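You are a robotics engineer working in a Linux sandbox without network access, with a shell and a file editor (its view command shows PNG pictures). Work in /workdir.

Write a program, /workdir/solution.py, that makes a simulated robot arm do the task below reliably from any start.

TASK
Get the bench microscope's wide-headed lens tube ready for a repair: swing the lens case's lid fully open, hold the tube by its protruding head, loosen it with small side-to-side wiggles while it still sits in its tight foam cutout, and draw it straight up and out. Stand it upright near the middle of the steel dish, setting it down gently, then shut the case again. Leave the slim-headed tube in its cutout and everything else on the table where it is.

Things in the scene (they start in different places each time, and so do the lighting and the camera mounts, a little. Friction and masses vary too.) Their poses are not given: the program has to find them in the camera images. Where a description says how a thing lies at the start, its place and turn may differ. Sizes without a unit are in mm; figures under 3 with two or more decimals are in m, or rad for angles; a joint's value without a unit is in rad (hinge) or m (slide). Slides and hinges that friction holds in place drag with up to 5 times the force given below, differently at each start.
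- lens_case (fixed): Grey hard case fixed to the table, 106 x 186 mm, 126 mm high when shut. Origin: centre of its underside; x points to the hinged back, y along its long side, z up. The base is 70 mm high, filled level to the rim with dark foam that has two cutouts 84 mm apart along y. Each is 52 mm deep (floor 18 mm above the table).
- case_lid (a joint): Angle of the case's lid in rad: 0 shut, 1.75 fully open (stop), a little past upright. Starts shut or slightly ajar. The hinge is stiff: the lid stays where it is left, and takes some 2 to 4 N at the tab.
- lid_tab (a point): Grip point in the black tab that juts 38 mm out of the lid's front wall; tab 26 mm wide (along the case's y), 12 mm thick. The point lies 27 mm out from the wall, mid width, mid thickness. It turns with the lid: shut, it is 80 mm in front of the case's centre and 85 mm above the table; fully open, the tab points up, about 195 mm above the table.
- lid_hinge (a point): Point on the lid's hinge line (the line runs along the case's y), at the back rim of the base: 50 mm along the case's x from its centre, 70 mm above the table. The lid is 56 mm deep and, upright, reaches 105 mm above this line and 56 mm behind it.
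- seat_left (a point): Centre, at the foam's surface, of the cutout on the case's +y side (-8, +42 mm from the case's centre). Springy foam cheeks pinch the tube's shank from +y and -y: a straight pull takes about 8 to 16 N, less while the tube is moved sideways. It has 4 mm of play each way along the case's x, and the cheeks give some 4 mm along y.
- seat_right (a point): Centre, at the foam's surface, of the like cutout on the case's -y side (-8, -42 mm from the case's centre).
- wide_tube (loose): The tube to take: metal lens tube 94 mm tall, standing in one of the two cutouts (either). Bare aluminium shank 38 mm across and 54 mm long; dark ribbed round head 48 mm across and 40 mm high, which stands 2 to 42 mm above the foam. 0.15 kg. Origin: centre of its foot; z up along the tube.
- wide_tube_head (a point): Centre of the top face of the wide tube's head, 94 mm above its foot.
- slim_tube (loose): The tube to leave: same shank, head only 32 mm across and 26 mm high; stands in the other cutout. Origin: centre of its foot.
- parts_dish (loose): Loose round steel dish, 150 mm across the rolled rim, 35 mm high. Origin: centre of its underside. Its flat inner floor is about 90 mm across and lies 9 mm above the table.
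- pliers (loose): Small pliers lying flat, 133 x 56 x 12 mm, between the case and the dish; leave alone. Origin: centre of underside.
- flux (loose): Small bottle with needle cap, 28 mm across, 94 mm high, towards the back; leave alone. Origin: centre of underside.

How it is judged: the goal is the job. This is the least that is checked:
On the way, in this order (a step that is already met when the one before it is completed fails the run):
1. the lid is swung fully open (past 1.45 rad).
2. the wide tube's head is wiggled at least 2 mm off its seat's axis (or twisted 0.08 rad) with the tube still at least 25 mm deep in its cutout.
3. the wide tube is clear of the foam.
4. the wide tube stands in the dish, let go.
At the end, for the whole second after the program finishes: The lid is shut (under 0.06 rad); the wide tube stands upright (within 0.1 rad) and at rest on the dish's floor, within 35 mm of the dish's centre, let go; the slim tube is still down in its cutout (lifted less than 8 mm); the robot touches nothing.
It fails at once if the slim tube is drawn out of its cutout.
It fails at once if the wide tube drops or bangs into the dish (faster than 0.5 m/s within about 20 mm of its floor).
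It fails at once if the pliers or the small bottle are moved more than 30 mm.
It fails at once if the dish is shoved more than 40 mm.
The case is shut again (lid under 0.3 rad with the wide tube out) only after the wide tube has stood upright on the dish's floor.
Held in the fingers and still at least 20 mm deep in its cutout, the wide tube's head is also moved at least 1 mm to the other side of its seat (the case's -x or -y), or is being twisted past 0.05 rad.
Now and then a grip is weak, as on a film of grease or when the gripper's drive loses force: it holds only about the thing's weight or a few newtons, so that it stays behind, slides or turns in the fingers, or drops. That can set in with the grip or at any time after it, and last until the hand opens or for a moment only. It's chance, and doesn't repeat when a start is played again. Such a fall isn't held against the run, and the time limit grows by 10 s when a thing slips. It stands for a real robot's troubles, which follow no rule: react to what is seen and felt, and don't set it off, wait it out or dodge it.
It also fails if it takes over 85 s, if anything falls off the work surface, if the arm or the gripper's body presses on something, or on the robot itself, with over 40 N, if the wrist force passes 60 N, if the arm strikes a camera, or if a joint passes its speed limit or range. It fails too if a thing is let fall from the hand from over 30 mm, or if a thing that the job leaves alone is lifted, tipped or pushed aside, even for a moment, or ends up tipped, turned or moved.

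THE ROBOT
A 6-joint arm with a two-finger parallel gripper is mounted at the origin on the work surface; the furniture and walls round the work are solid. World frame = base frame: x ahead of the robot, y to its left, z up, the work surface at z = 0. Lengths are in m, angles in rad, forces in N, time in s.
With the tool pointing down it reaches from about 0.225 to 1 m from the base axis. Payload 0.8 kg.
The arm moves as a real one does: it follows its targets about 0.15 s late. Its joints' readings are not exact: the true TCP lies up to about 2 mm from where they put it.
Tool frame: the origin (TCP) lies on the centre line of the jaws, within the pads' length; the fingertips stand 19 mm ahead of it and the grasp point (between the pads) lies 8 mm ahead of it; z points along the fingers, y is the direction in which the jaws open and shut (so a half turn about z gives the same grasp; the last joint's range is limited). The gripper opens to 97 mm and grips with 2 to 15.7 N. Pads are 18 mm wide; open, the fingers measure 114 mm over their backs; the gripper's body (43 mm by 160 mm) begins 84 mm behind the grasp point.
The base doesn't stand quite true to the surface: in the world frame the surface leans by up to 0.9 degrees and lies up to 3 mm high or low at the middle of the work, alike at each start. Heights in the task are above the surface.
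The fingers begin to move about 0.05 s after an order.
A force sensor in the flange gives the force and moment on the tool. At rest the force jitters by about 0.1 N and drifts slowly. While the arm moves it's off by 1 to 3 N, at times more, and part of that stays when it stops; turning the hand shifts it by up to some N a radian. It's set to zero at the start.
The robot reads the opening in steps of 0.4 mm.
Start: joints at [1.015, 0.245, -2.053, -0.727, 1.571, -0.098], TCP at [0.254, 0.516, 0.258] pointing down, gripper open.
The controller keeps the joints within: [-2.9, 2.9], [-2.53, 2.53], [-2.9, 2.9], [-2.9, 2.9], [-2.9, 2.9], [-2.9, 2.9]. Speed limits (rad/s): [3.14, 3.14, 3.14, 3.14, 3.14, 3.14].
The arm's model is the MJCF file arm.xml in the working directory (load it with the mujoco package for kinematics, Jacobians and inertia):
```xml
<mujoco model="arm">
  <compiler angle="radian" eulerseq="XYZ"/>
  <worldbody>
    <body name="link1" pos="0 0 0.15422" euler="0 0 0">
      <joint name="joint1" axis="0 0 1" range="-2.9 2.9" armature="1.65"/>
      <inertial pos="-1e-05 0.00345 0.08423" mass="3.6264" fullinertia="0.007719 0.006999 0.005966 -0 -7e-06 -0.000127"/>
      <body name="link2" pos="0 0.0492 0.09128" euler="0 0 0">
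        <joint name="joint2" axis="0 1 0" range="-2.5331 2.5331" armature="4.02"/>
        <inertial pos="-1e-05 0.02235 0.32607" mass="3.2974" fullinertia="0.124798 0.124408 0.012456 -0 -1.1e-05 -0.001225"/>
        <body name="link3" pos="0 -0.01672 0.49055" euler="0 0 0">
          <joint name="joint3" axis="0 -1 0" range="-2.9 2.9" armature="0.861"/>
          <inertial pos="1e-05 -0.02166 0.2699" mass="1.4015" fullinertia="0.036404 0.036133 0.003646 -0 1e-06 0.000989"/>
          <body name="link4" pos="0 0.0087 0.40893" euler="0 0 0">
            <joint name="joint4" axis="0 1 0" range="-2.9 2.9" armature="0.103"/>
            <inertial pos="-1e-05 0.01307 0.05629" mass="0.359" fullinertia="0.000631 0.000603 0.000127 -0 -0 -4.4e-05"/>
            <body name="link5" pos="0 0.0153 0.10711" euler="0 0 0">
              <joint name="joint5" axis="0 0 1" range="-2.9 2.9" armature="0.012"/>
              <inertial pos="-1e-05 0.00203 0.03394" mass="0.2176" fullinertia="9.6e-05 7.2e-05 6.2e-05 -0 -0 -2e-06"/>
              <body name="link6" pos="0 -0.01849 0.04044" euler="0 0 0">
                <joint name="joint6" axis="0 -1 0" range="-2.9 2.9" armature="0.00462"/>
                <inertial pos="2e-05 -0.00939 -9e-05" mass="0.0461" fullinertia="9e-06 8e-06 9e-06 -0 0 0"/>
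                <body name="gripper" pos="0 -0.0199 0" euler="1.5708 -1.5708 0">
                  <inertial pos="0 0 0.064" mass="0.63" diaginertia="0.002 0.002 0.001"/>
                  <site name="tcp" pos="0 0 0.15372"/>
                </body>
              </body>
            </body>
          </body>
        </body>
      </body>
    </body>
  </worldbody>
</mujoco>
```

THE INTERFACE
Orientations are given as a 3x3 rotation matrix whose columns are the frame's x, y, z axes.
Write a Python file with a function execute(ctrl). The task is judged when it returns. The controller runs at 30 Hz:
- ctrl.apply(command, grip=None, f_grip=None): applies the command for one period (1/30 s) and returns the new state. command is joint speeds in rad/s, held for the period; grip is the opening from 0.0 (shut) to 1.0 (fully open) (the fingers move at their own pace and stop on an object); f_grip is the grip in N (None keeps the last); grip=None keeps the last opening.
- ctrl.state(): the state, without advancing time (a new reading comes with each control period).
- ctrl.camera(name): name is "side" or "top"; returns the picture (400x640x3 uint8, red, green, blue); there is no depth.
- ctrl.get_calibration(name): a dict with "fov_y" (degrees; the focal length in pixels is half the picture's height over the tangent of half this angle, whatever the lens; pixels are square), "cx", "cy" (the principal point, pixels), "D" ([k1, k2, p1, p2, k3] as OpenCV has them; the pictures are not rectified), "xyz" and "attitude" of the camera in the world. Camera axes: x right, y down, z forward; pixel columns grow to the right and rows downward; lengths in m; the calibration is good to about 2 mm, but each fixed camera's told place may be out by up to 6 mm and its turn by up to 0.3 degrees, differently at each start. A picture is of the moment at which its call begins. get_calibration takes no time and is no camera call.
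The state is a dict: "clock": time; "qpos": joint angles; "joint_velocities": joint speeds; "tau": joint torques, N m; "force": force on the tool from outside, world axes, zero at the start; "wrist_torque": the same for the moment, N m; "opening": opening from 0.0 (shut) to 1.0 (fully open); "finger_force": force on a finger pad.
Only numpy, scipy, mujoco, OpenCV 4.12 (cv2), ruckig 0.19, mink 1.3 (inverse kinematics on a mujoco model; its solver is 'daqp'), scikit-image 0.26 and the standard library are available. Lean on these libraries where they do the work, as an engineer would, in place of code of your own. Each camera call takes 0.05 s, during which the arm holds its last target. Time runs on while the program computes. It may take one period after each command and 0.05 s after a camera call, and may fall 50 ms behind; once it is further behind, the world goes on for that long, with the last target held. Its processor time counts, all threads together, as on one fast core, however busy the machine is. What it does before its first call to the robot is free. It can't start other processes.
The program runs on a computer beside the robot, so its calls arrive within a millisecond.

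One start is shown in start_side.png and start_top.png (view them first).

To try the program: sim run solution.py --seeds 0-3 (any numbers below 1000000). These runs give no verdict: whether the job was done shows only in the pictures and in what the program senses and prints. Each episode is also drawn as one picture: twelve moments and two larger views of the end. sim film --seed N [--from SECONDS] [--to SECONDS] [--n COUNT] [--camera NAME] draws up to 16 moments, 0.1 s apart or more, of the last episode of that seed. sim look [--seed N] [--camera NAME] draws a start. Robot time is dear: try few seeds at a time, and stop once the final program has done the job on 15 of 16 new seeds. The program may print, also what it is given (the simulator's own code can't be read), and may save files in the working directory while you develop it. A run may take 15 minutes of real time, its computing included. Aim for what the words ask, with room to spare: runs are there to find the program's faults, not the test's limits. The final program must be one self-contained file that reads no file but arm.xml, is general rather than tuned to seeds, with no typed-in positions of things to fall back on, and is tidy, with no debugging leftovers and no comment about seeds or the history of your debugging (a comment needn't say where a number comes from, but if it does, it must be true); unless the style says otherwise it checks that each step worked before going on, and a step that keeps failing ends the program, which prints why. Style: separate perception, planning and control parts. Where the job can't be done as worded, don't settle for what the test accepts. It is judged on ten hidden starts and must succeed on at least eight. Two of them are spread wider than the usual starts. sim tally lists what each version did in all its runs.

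View /workdir/start_side.png

View /workdir/start_top.png

```bash
cd /workdir; ls -la; cat arm.xml; sim --help; sim run --help; sim film --help; sim look --help; nproc; python -V
```

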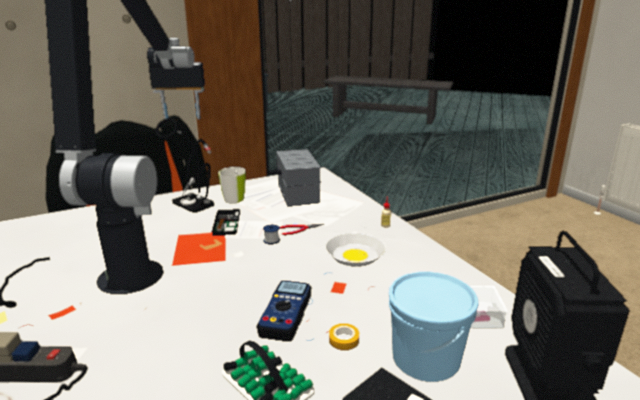

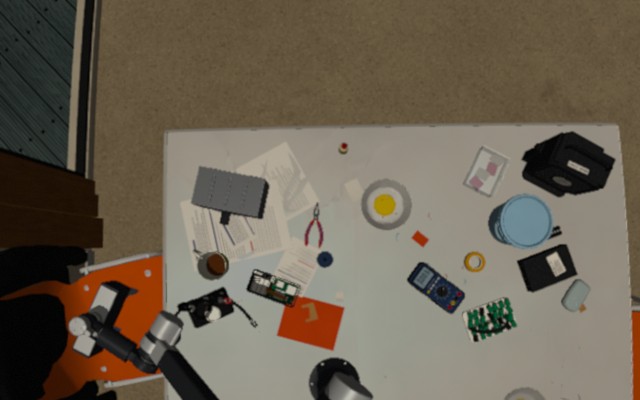

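```text
total 696
drwxr-xr-x  3 agent agent   4096 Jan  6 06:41 .
drwxr-xr-x 23 root  root    4096 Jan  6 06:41 ..
-rw-r--r--  1 agent agent   2066 Jan  1  1970 arm.xml
drwxr-xr-x  2 agent agent   4096 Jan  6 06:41 pics
-rw-r--r--  1 agent agent 393358 Jan  1  1970 start_side.png
-rw-r--r--  1 agent agent 298536 Jan  1  1970 start_top.png
<mujoco model="arm">
  <compiler angle="radian" eulerseq="XYZ"/>
  <worldbody>
    <body name="link1" pos="0 0 0.15422" euler="0 0 0">
      <joint name="joint1" axis="0 0 1" range="-2.9 2.9" armature="1.65"/>
      <inertial pos="-1e-05 0.00345 0.08423" mass="3.6264" fullinertia="0.007719 0.006999 0.005966 -0 -7e-06 -0.000127"/>
      <body name="link2" pos="0 0.0492 0.09128" euler="0 0 0">
        <joint name="joint2" axis="0 1 0" range="-2.5331 2.5331" armature="4.02"/>
        <inertial pos="-1e-05 0.02235 0.32607" mass="3.2974" fullinertia="0.124798 0.124408 0.012456 -0 -1.1e-05 -0.001225"/>
        <body name="link3" pos="0 -0.01672 0.49055" euler="0 0 0">
          <joint name="joint3" axis="0 -1 0" range="-2.9 2.9" armature="0.861"/>
          <inertial pos="1e-05 -0.02166 0.2699" mass="1.4015" fullinertia="0.036404 0.036133 0.003646 -0 1e-06 0.000989"/>
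          <body name="link4" pos="0 0.0087 0.40893" euler="0 0 0">
            <joint name="joint4" axis="0 1 0" range="-2.9 2.9" armature="0.103"/>
            <inertial pos="-1e-05 0.01307 0.05629" mass="0.359" fullinertia="0.000631 0.000603 0.000127 -0 -0 -4.4e-05"/>
            <body name="link5" pos="0 0.0153 0.10711" euler="0 0 0">
              <joint name="joint5" axis="0 0 1" range="-2.9 2.9" armature="0.012"/>
              <inertial pos="-1e-05 0.00203 0.03394" mass="0.2176" fullinertia="9.6e-05 7.2e-05 6.2e-05 -0 -0 -2e-06"/>
              <body name="link6" pos="0 -0.01849 0.04044" euler="0 0 0">
                <joint name="joint6" axis="0 -1 0" range="-2.9 2.9" armature="0.00462"/>
                <inertial pos="2e-05 -0.00939 -9e-05" mass="0.0461" fullinertia="9e-06 8e-06 9e-06 -0 0 0"/>
                <body name="gripper" pos="0 -0.0199 0" euler="1.5708 -1.5708 0">
                  <inertial pos="0 0 0.064" mass="0.63" diaginertia="0.002 0.002 0.001"/>
                  <site name="tcp" pos="0 0 0.15372"/>
                </body>
              </body>
            </body>
          </body>
        </body>
      </body>
    </body>
  </worldbody>
</mujoco>usage: sim [-h] {run,look,film,tally} ...

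positional arguments:
  {run,look,film,tally}

options:
  -h, --help            show this help message and exit
usage: sim run [-h] [--seeds SEEDS] [--film] program

positional arguments:
  program

options:
  -h, --help     show this help message and exit
  --seeds SEEDS
  --film
usage: sim film [-h] [--seed SEED] [--from START] [--to STOP] [--n N]
                [--camera CAMERA]

options:
  -h, --help       show this help message and exit
  --seed SEED
  --from START
  --to STOP
  --n N
  --camera CAMERA
usage: sim look [-h] [--seed SEED] [--camera CAMERA]

options:
  -h, --help       show this help message and exit
  --seed SEED
  --camera CAMERA
4
Python 3.13.15
```

```bash
cd /workdir; sim look --seed 1; sim look --seed 2 --camera top; ls -la pics; sim tally
```

```text
picture: /workdir/pics/look_1.png
picture: /workdir/pics/look_2.png
total 696
drwxr-xr-x 2 agent agent   4096 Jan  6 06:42 .
drwxr-xr-x 3 agent agent   4096 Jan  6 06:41 ..
-rw-r--r-- 1 agent agent 394653 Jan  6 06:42 look_1.png
-rw-r--r-- 1 agent agent 304935 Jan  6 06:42 look_2.png
no runs yet
```

```bash
cd /workdir; mkdir -p data; for s in 0 1 2 3 4 5 6 7 8 9 10 11; do for c in top side; do sim look --seed $s --camera $c >/dev/null; cp pics/look_$s.png data/look_${c}_$s.png; done; done
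python -c "
import cv2,numpy as np
for c in ['top','side']:
    im=[cv2.imread(f'data/look_{c}_{s}.png') for s in range(12)]
    print(im[0].shape)
    cv2.imwrite(f'data/m_{c}.png',np.vstack([np.hstack(im[i*3:i*3+3]) for i in range(4)]))
"
```

View /workdir/data/m_top.png

View /workdir/data/m_side.png

```text
cp: cannot stat 'pics/look_0.png': No such file or directory
cp: cannot stat 'pics/look_0.png': No such file or directory
[ WARN:0@0.005] global loadsave.cpp:275 findDecoder imread_('data/look_top_0.png'): can't open/read file: check file path/integrity
Traceback (most recent call last):
  File "<string>", line 5, in <module>
    print(im[0].shape)
          ^^^^^^^^^^^
AttributeError: 'NoneType' object has no attribute 'shape'
```

```text
The path /workdir/data/m_top.png does not exist. Please provide a valid path.
```

```text
The path /workdir/data/m_side.png does not exist. Please provide a valid path.
```

```bash
cd /workdir; ls pics; sim look --seed 0 --camera top;  for c in top side; do sim look --seed 12 --camera $c >/dev/null; cp pics/look_12.png data/look_${c}_12.png; done
python -c "
import cv2,numpy as np
for c in ['top','side']:
    im=[cv2.imread(f'data/look_{c}_{s}.png') for s in range(1,13)]
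    print(im[0].shape)
    cv2.imwrite(f'data/m_{c}.png',np.vstack([np.hstack(im[i*3:i*3+3]) for i in range(4)]))
"
```

View /workdir/data/m_top.png

View /workdir/data/m_side.png

```text
look_1.png
look_10.png
look_11.png
look_12.png
look_13.png
look_14.png
look_15.png
look_16.png
look_17.png
look_18.png
look_19.png
look_2.png
look_20.png
look_21.png
look_22.png
look_23.png
look_24.png
look_25.png
look_26.png
look_3.png
look_4.png
look_5.png
look_6.png
look_7.png
look_8.png
look_9.png
picture: /workdir/pics/look_27.png
(400, 640, 3)
(400, 640, 3)
```

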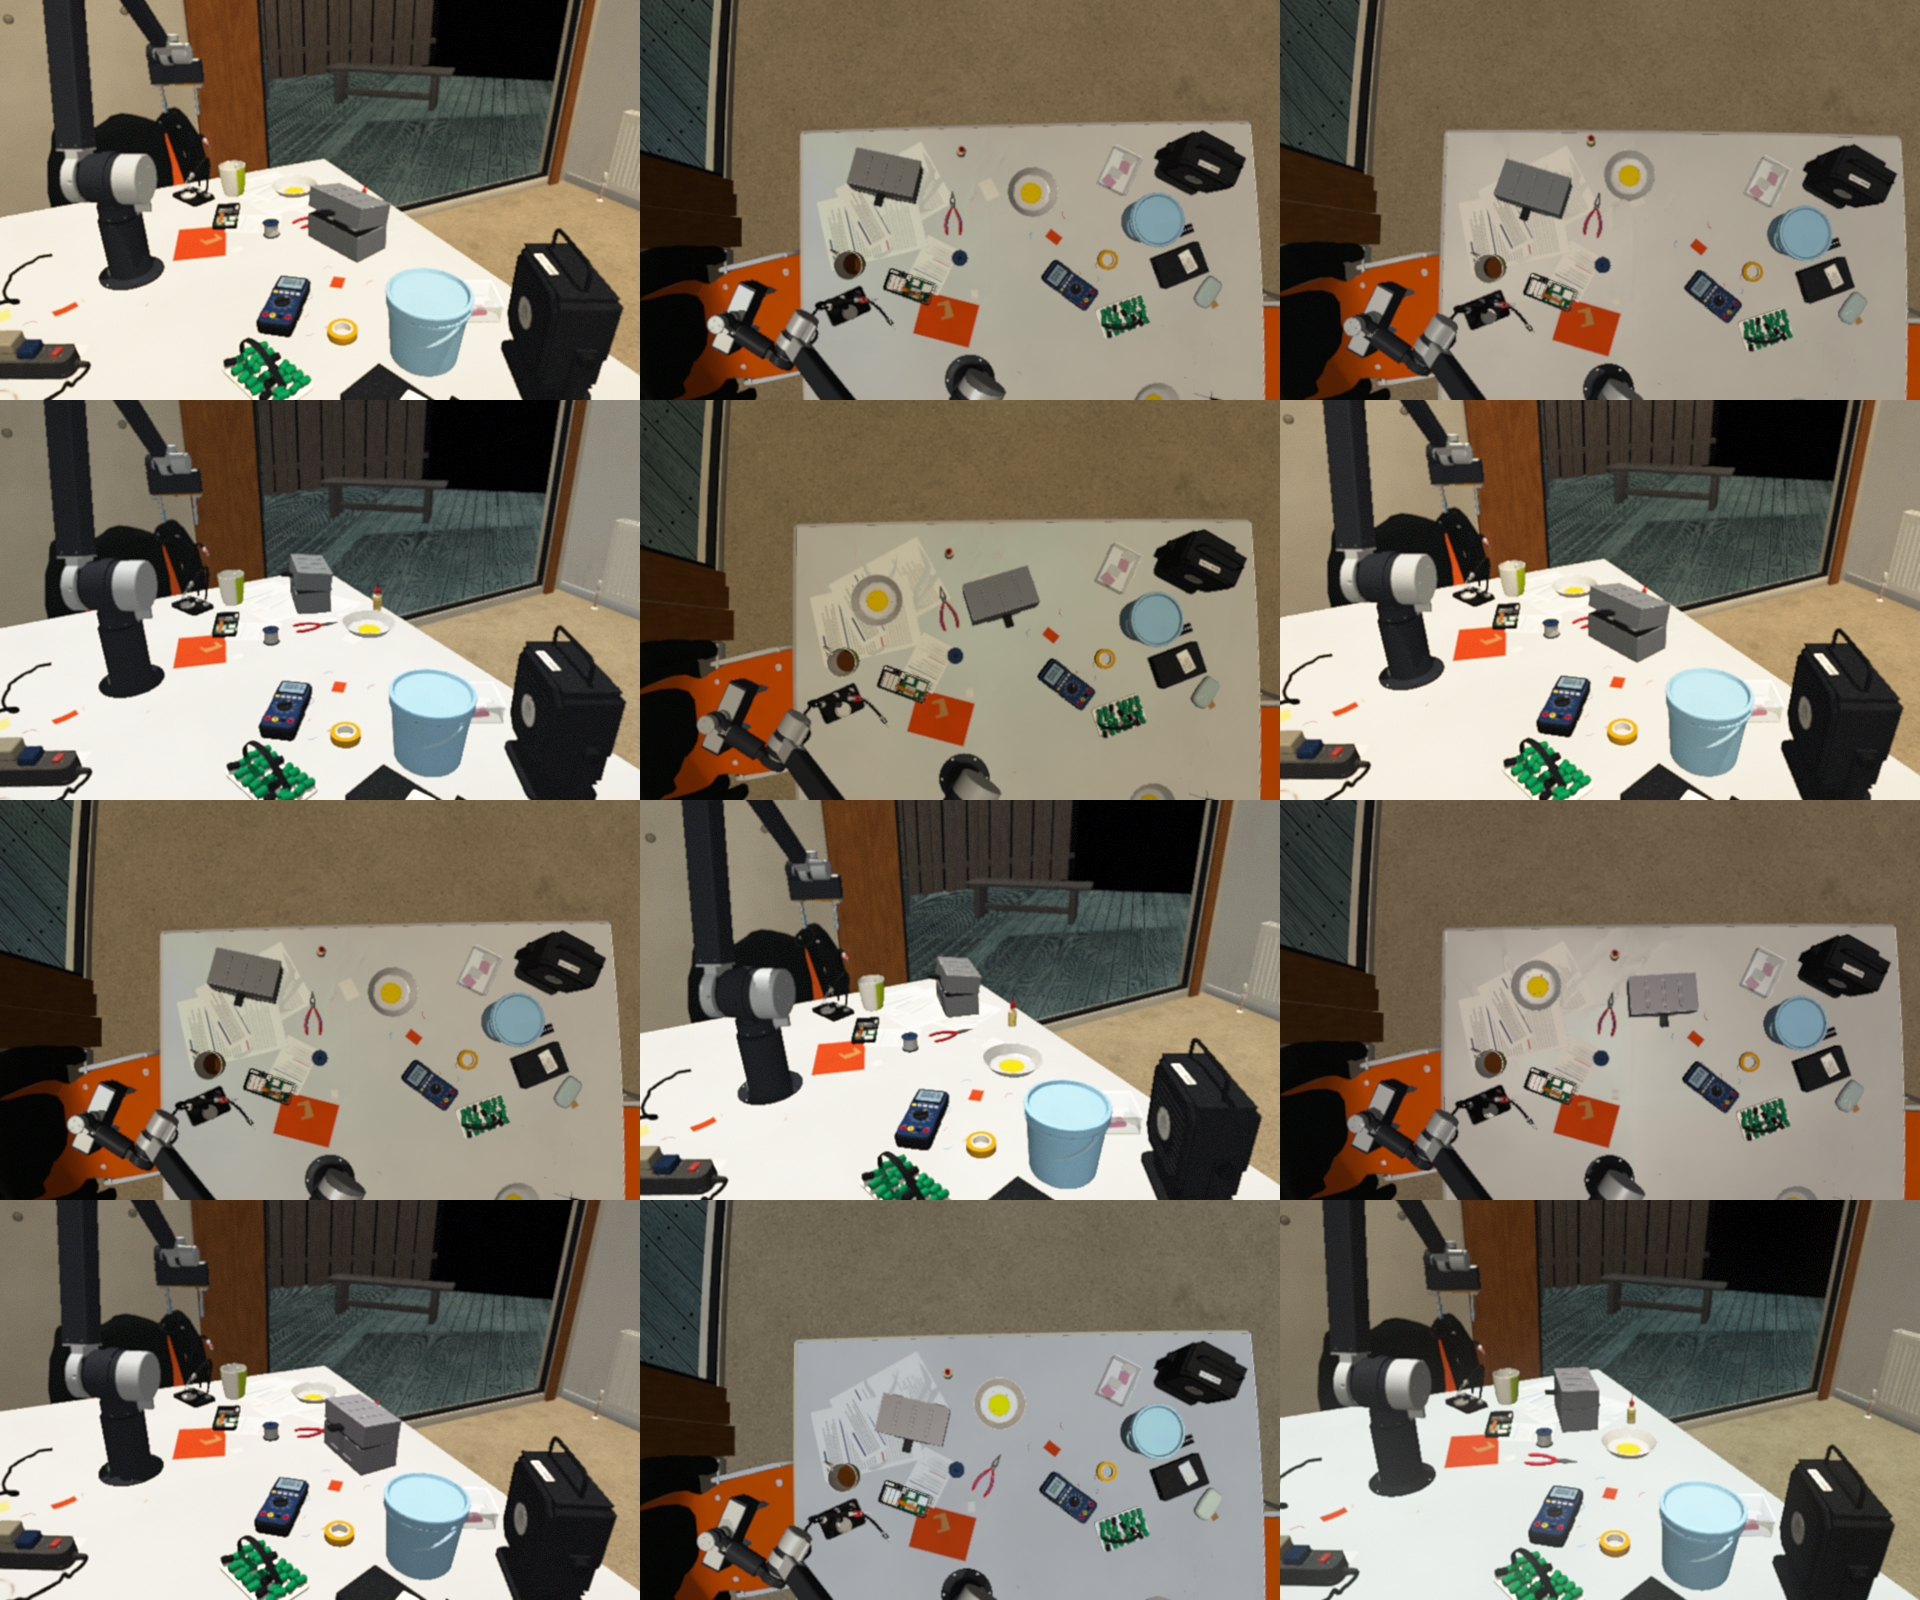

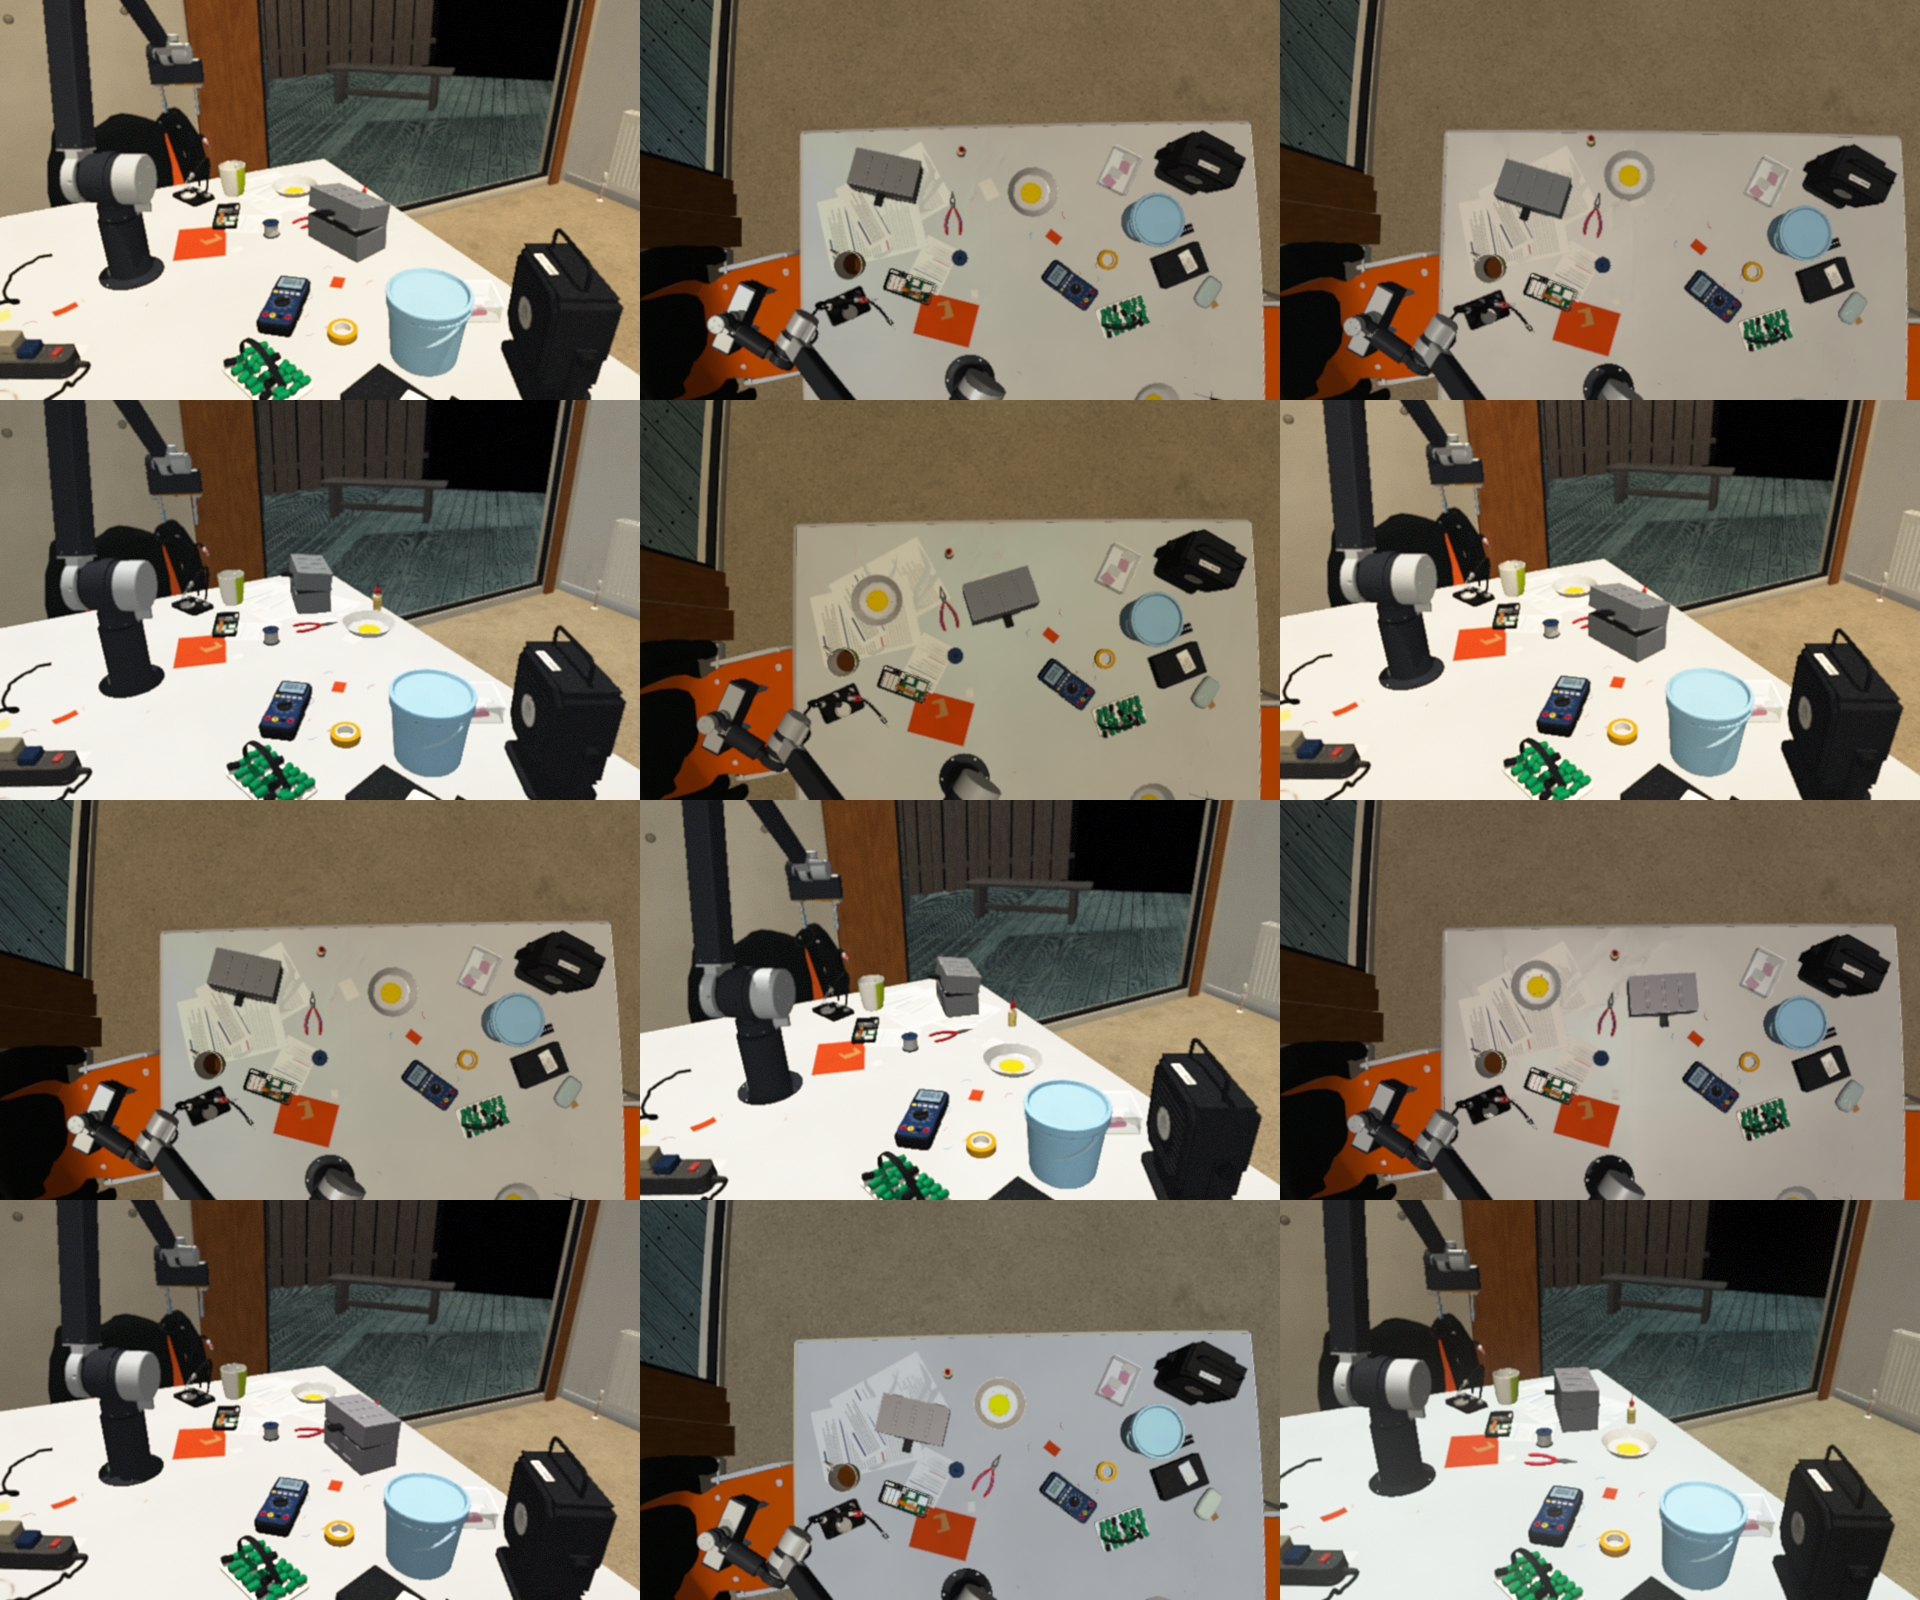

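```bash
cd /workdir; rm data/*; cat > probe.py <<'E'
import numpy as np, pickle, glob, time
def execute(ctrl):
    d={'state':ctrl.state()}
    for c in ('top','side'):
        d[c]=[ctrl.camera(c) for _ in range(2)]; d['cal_'+c]=ctrl.get_calibration(c)
    n=len(glob.glob('/workdir/data/start_*.pkl'))
    pickle.dump(d,open(f'/workdir/data/start_{n:03d}.pkl','wb'))
    print(n,d['cal_top'],d['cal_side'],d['state'])
E
time sim run probe.py --seeds 0-1; ls data pics
```

```text
seed 0: ran (1.5 s)
  peaks (forces smoothed over 0.04 s; joint_speed as a share of its limit): {'wrist_N': 0.02, 'joint_speed': 0.0}
  printed:
    0 {'fov_y': 45.42115601223325, 'cx': 316.99315375683466, 'cy': 202.837965714202, 'D': array([-0.11458208,  0.        ,  0.        ,  0.        ,  0.        ]), 'xyz': array([0.43164554, 0.02932981, 1.40574597]), 'attitude': array([[ 0.00266763, -0.99685501,  0.07920208],
           [-0.99998626, -0.00230176,  0.0047103 ],
           [-0.00451318, -0.07921356, -0.99684745]])} {'fov_y': 45.30418968775018, 'cx': 325.20305376939893, 'cy': 198.78477533964445, 'D': array([-0.02394137,  0.        ,  0.        ,  0.        ,  0.        ]), 'xyz': array([-0.02270737, -1.07264056,  0.60331844]), 'attitude': array([[ 0.88804683, -0.20193586,  0.41303117],
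           [-0.45879527, -0.33128403,  0.82447425],
           [-0.02966028, -0.92166849, -0.38684295]])} {'clock': 0.0, 'qpos': array([ 1.01460034,  0.24579226, -2.0531888 , -0.72615504,  1.57080606,
           -0.0984163 ]), 'joint_velocities': array([ 5.37549396e-04, -7.09027943e-05, -3.76949120e-04, -5.37390676e-04,
           -2.36443286e-04, -2.31870587e-04]), 'tau': array([-7.23164584e-02, -1.83542303e+01,  1.00420358e+01, -1.52919167e+00,
           -1.12506020e-02,  1.50039975e-02]), 'force': array([0., 0., 0.]), 'wrist_torque': array([-6.87531522e-05, -9.67378816e-04,  5.85177506e-04]), 'finger_force': 0.0, 'opening': 1.0008802816901408}
seed 1: ran (1.5 s)
  peaks (forces smoothed over 0.04 s; joint_speed as a share of its limit): {'wrist_N': 0.02, 'joint_speed': 0.0}
  printed:
    1 {'fov_y': 45.42115601223325, 'cx': 316.99315375683466, 'cy': 202.837965714202, 'D': array([-0.11458208,  0.        ,  0.        ,  0.        ,  0.        ]), 'xyz': array([0.43139606, 0.01866707, 1.40119772]), 'attitude': array([[-1.92735806e-02, -9.98320183e-01,  5.46382753e-02],
           [-9.99814026e-01,  1.92811024e-02, -3.89517159e-04],
           [-6.64623338e-04, -5.46356214e-02, -9.98506138e-01]])} {'fov_y': 45.30418968775018, 'cx': 325.20305376939893, 'cy': 198.78477533964445, 'D': array([-0.02394137,  0.        ,  0.        ,  0.        ,  0.        ]), 'xyz': array([-0.00499313, -1.06779182,  0.62645084]), 'attitude': array([[ 0.89374655, -0.20167895,  0.40067781],
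           [-0.44822982, -0.3666257 ,  0.81527641],
           [-0.01752531, -0.90824622, -0.41806897]])} {'clock': 0.0, 'qpos': array([ 1.01460793,  0.24579922, -2.05319938, -0.7261626 ,  1.5708082 ,
           -0.09839622]), 'joint_velocities': array([ 1.61414121e-05,  2.96653470e-04, -2.65741785e-04, -2.54963864e-04,
            1.21447238e-03,  4.26026549e-04]), 'tau': array([ -0.06420474, -18.40328179,  10.06054956,  -1.52363653,
             0.03008493,   0.0348755 ]), 'force': array([0., 0., 0.]), 'wrist_torque': array([0.01121247, 0.00747455, 0.00422498]), 'finger_force': 0.0, 'opening': 1.0008802816901408}
2 run
data:
start_000.pkl
start_001.pkl

pics:
look_1.png
look_10.png
look_11.png
look_12.png
look_13.png
look_14.png
look_15.png
look_16.png
look_17.png
look_18.png
look_19.png
look_2.png
look_20.png
look_21.png
look_22.png
look_23.png
look_24.png
look_25.png
look_26.png
look_27.png
look_28.png
look_29.png
look_3.png
look_4.png
look_5.png
look_6.png
look_7.png
look_8.png
look_9.png

real	0m2.643s
user	0m0.023s
sys	0m0.004s
```

```bash
cd /workdir; sed -i 's/^    print.*/    print(n)/' probe.py; sim run probe.py --seeds 2-23 | grep -c ran; sim tally
python -c "
import cv2,numpy as np,pickle
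D=[pickle.load(open(f'data/start_{s:03d}.pkl','rb')) for s in range(24)]
im=[cv2.resize(d['top'][0][110:310,150:470,::-1],None,fx=1.5,fy=1.5,interpolation=cv2.INTER_CUBIC) for d in D]
cv2.imwrite('data/m_top.png',np.vstack([np.hstack(im[i*4:i*4+4]) for i in range(6)]))
im=[cv2.resize(d['side'][0][120:300,200:440,::-1],None,fx=2,fy=2,interpolation=cv2.INTER_CUBIC) for d in D]
cv2.imwrite('data/m_side.png',np.vstack([np.hstack(im[i*4:i*4+4]) for i in range(6)]))
print(np.std(D[0]['top'][0].astype(float)-D[0]['top'][1]))
"
```

View /workdir/data/m_top.png

View /workdir/data/m_side.png

```text
22
version 1, probe.py: 2 runs, on seeds 0-1; peak wrist force 0 N, highest fall 0 mm, largest shift of a thing to be left alone 0 mm
version 2, probe.py: 22 runs, on seeds 2-23; peak wrist force 0 N, highest fall 0 mm, largest shift of a thing to be left alone 0 mm
The program as it stands hasn't run.
0.8169977664229575
```

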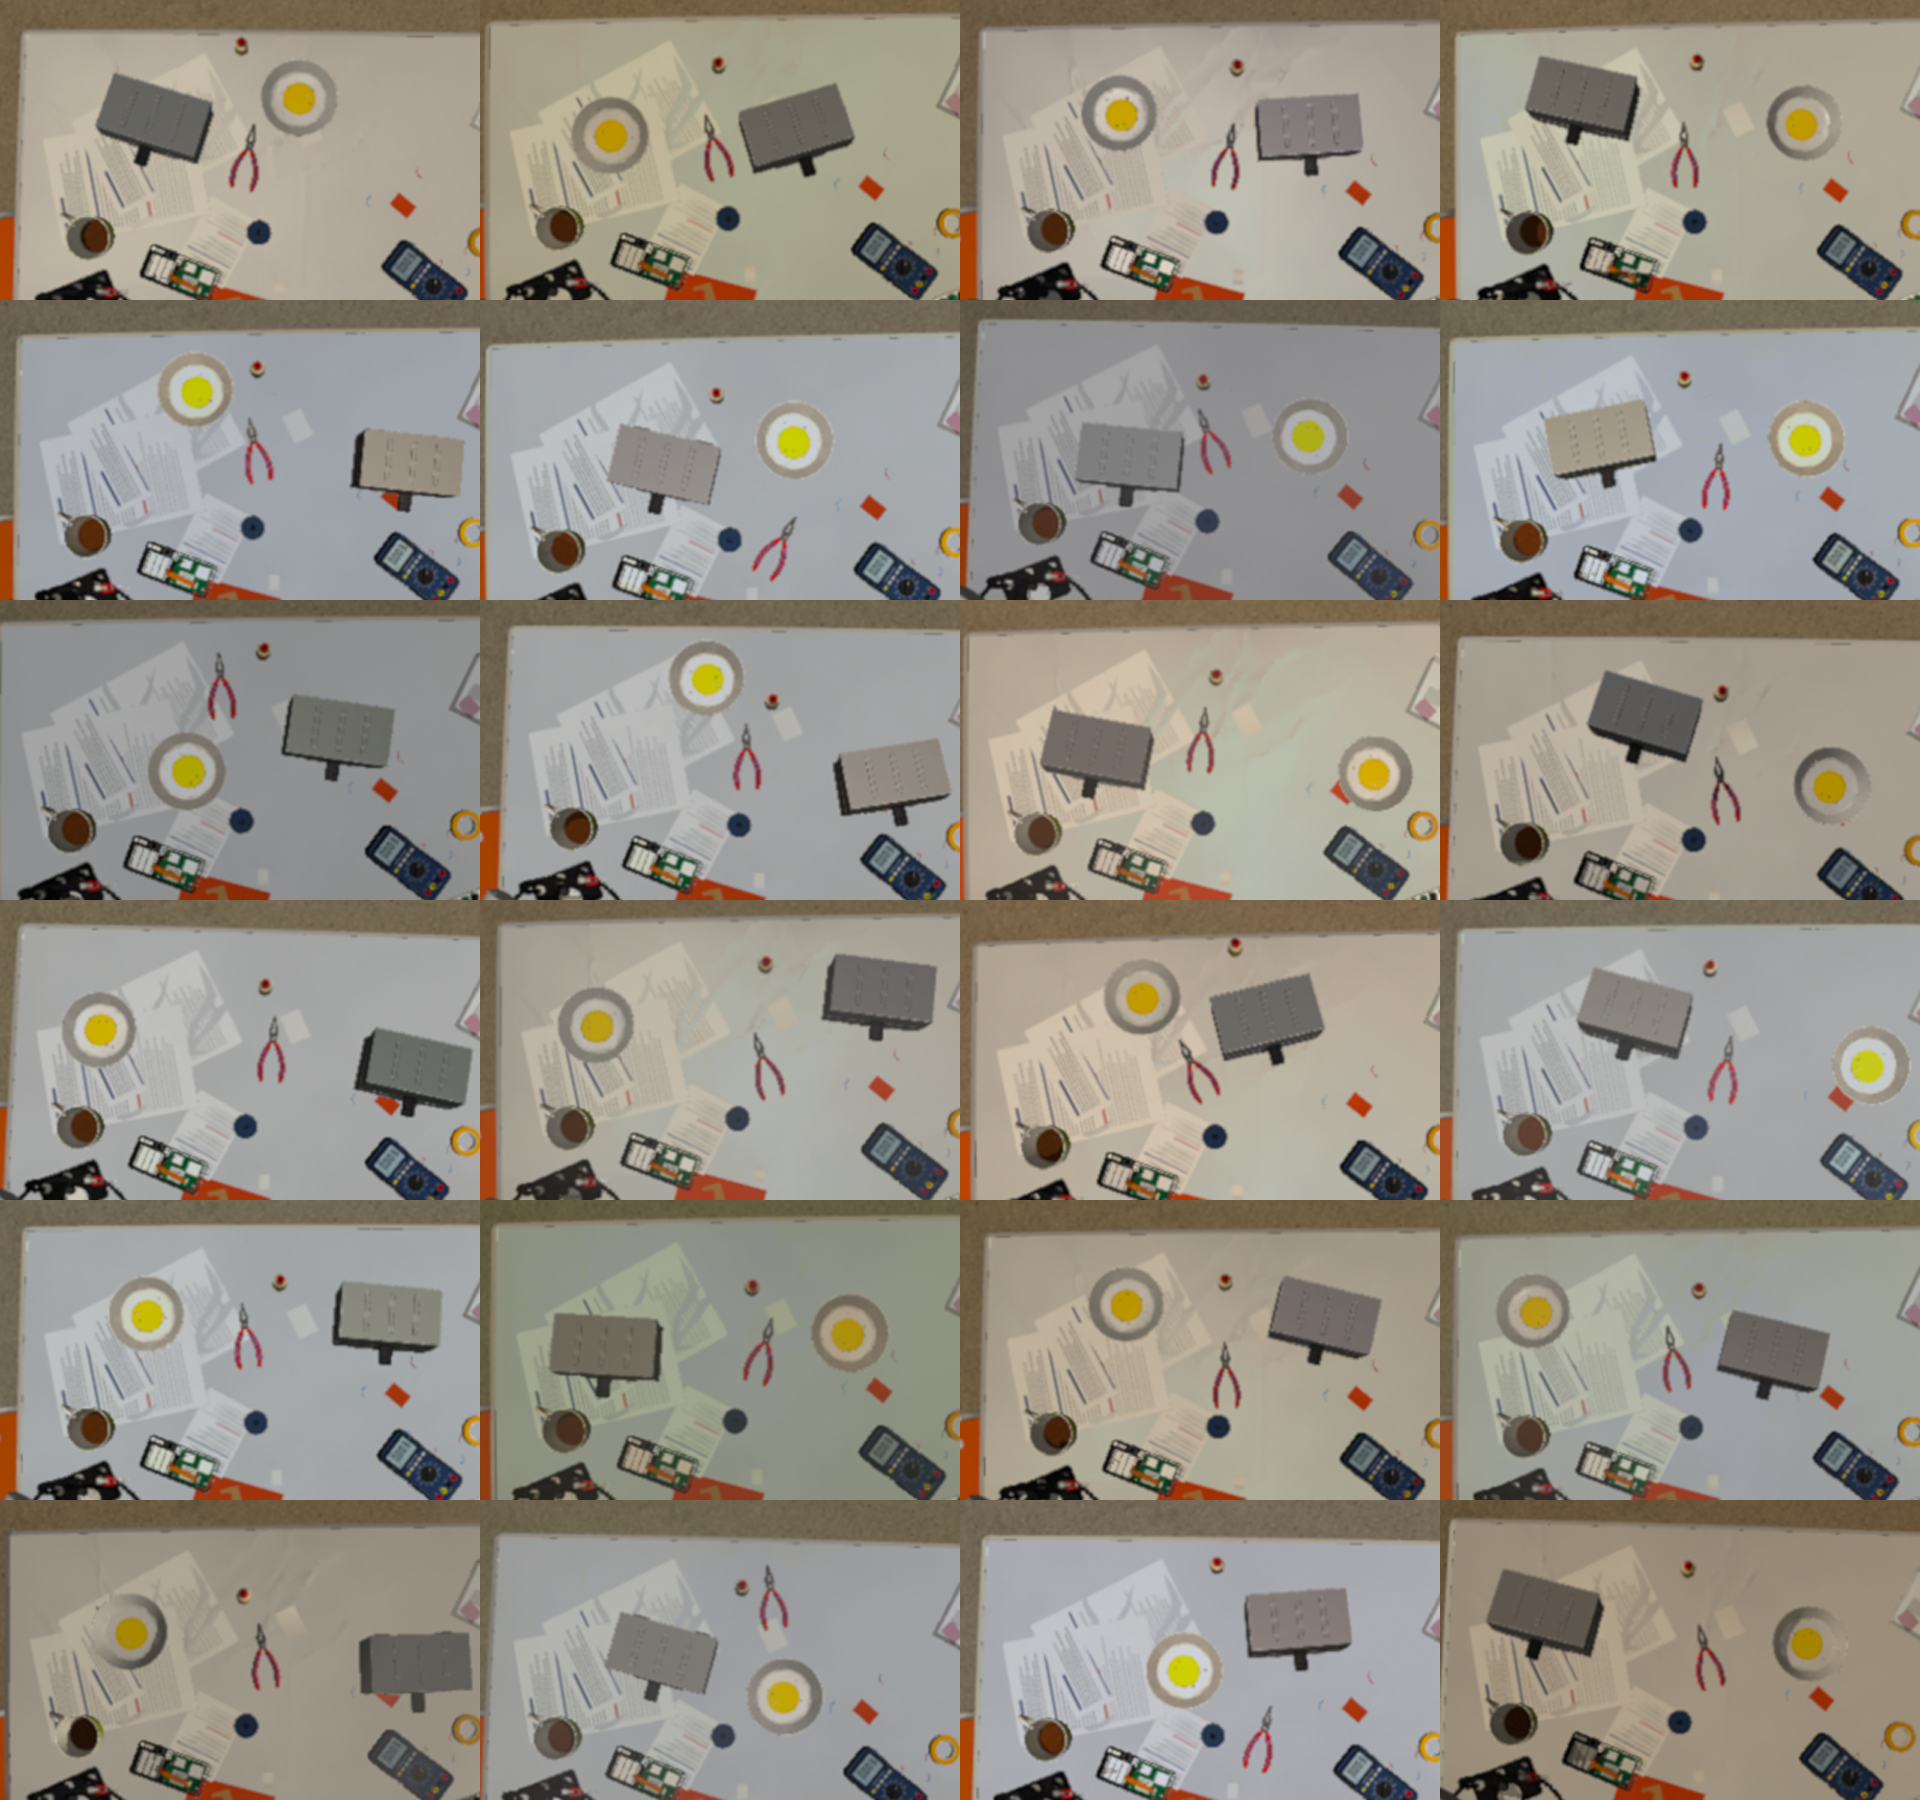

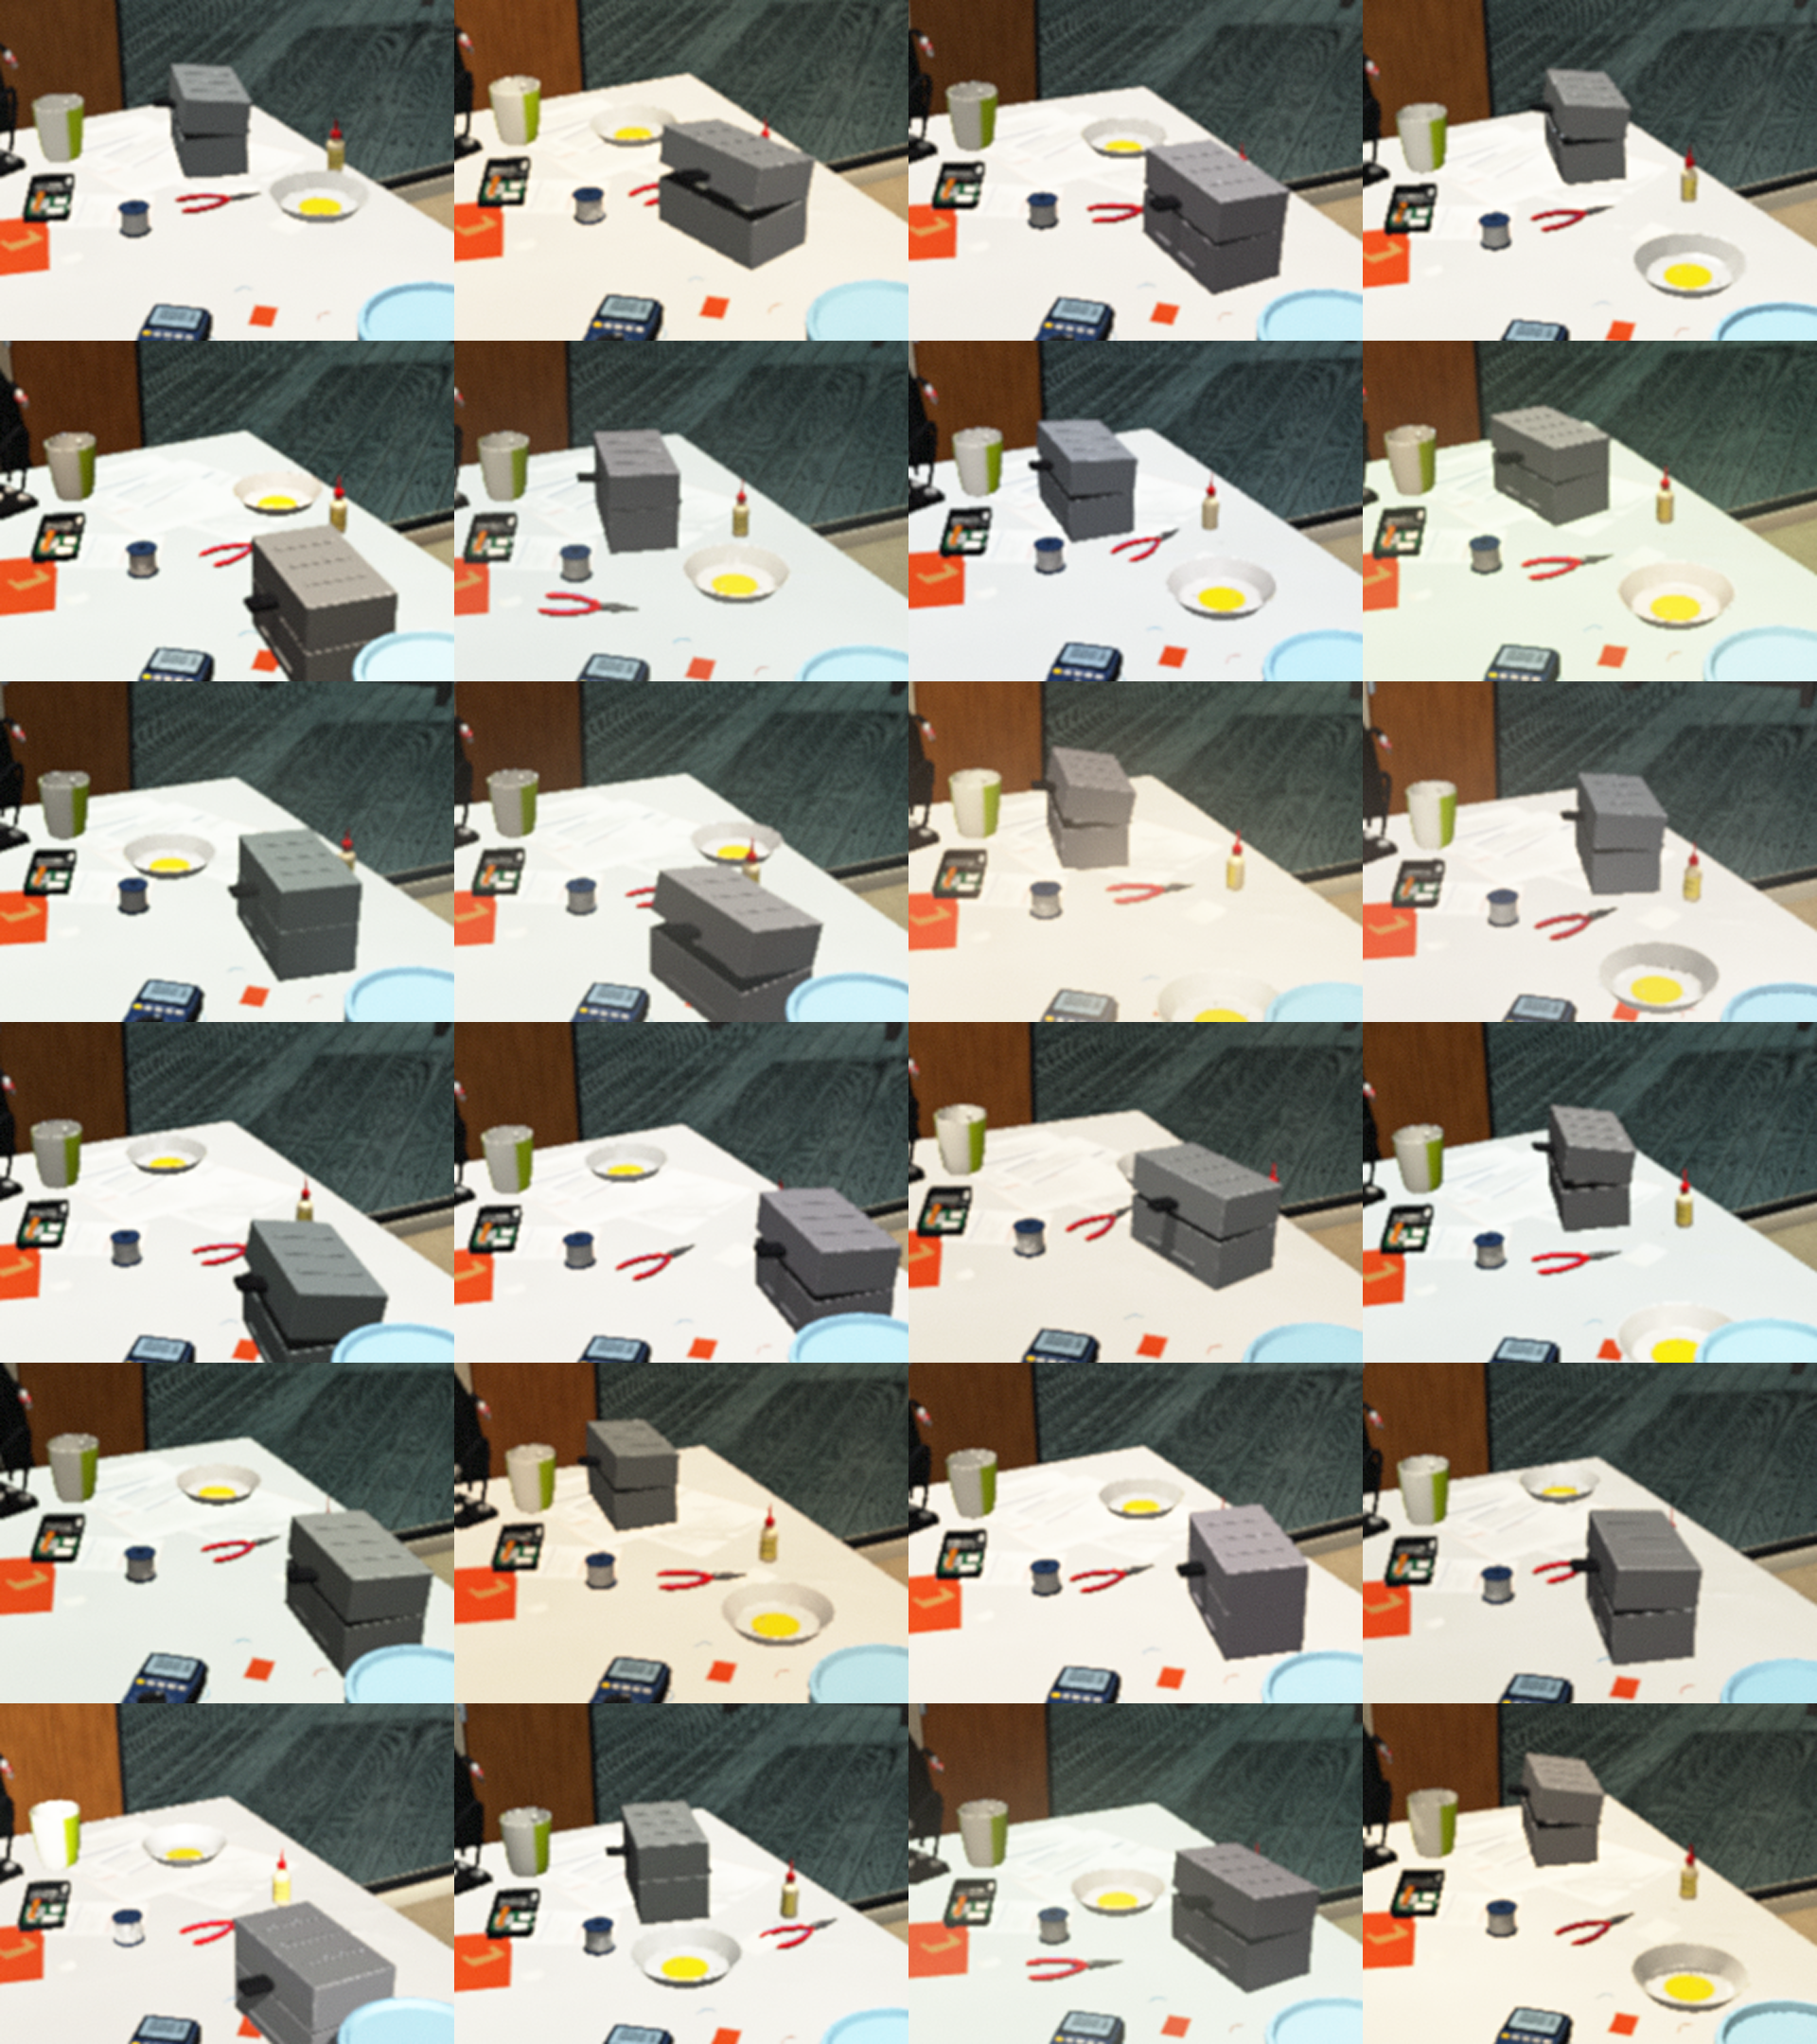

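```bash
cd /workdir; python -c "
import cv2,numpy as np,pickle
D=[pickle.load(open(f'data/start_{s:03d}.pkl','rb')) for s in range(24)]
def z(s,c,x,y,w=120,h=110,k=5): 
    im=np.mean(D[s][c],0).astype(np.uint8)
    return cv2.resize(im[y:y+h,x:x+w,::-1],None,fx=k,fy=k,interpolation=cv2.INTER_CUBIC)
a=np.hstack([z(1,'side',295,170),z(2,'side',305,180),z(2,'side',120,30)])
b=np.hstack([z(1,'top',300,140),z(5,'top',215,160),z(2,'top',50,265)])
cv2.imwrite('data/z.png',np.vstack([a,b]))
"
```

View /workdir/data/z.png

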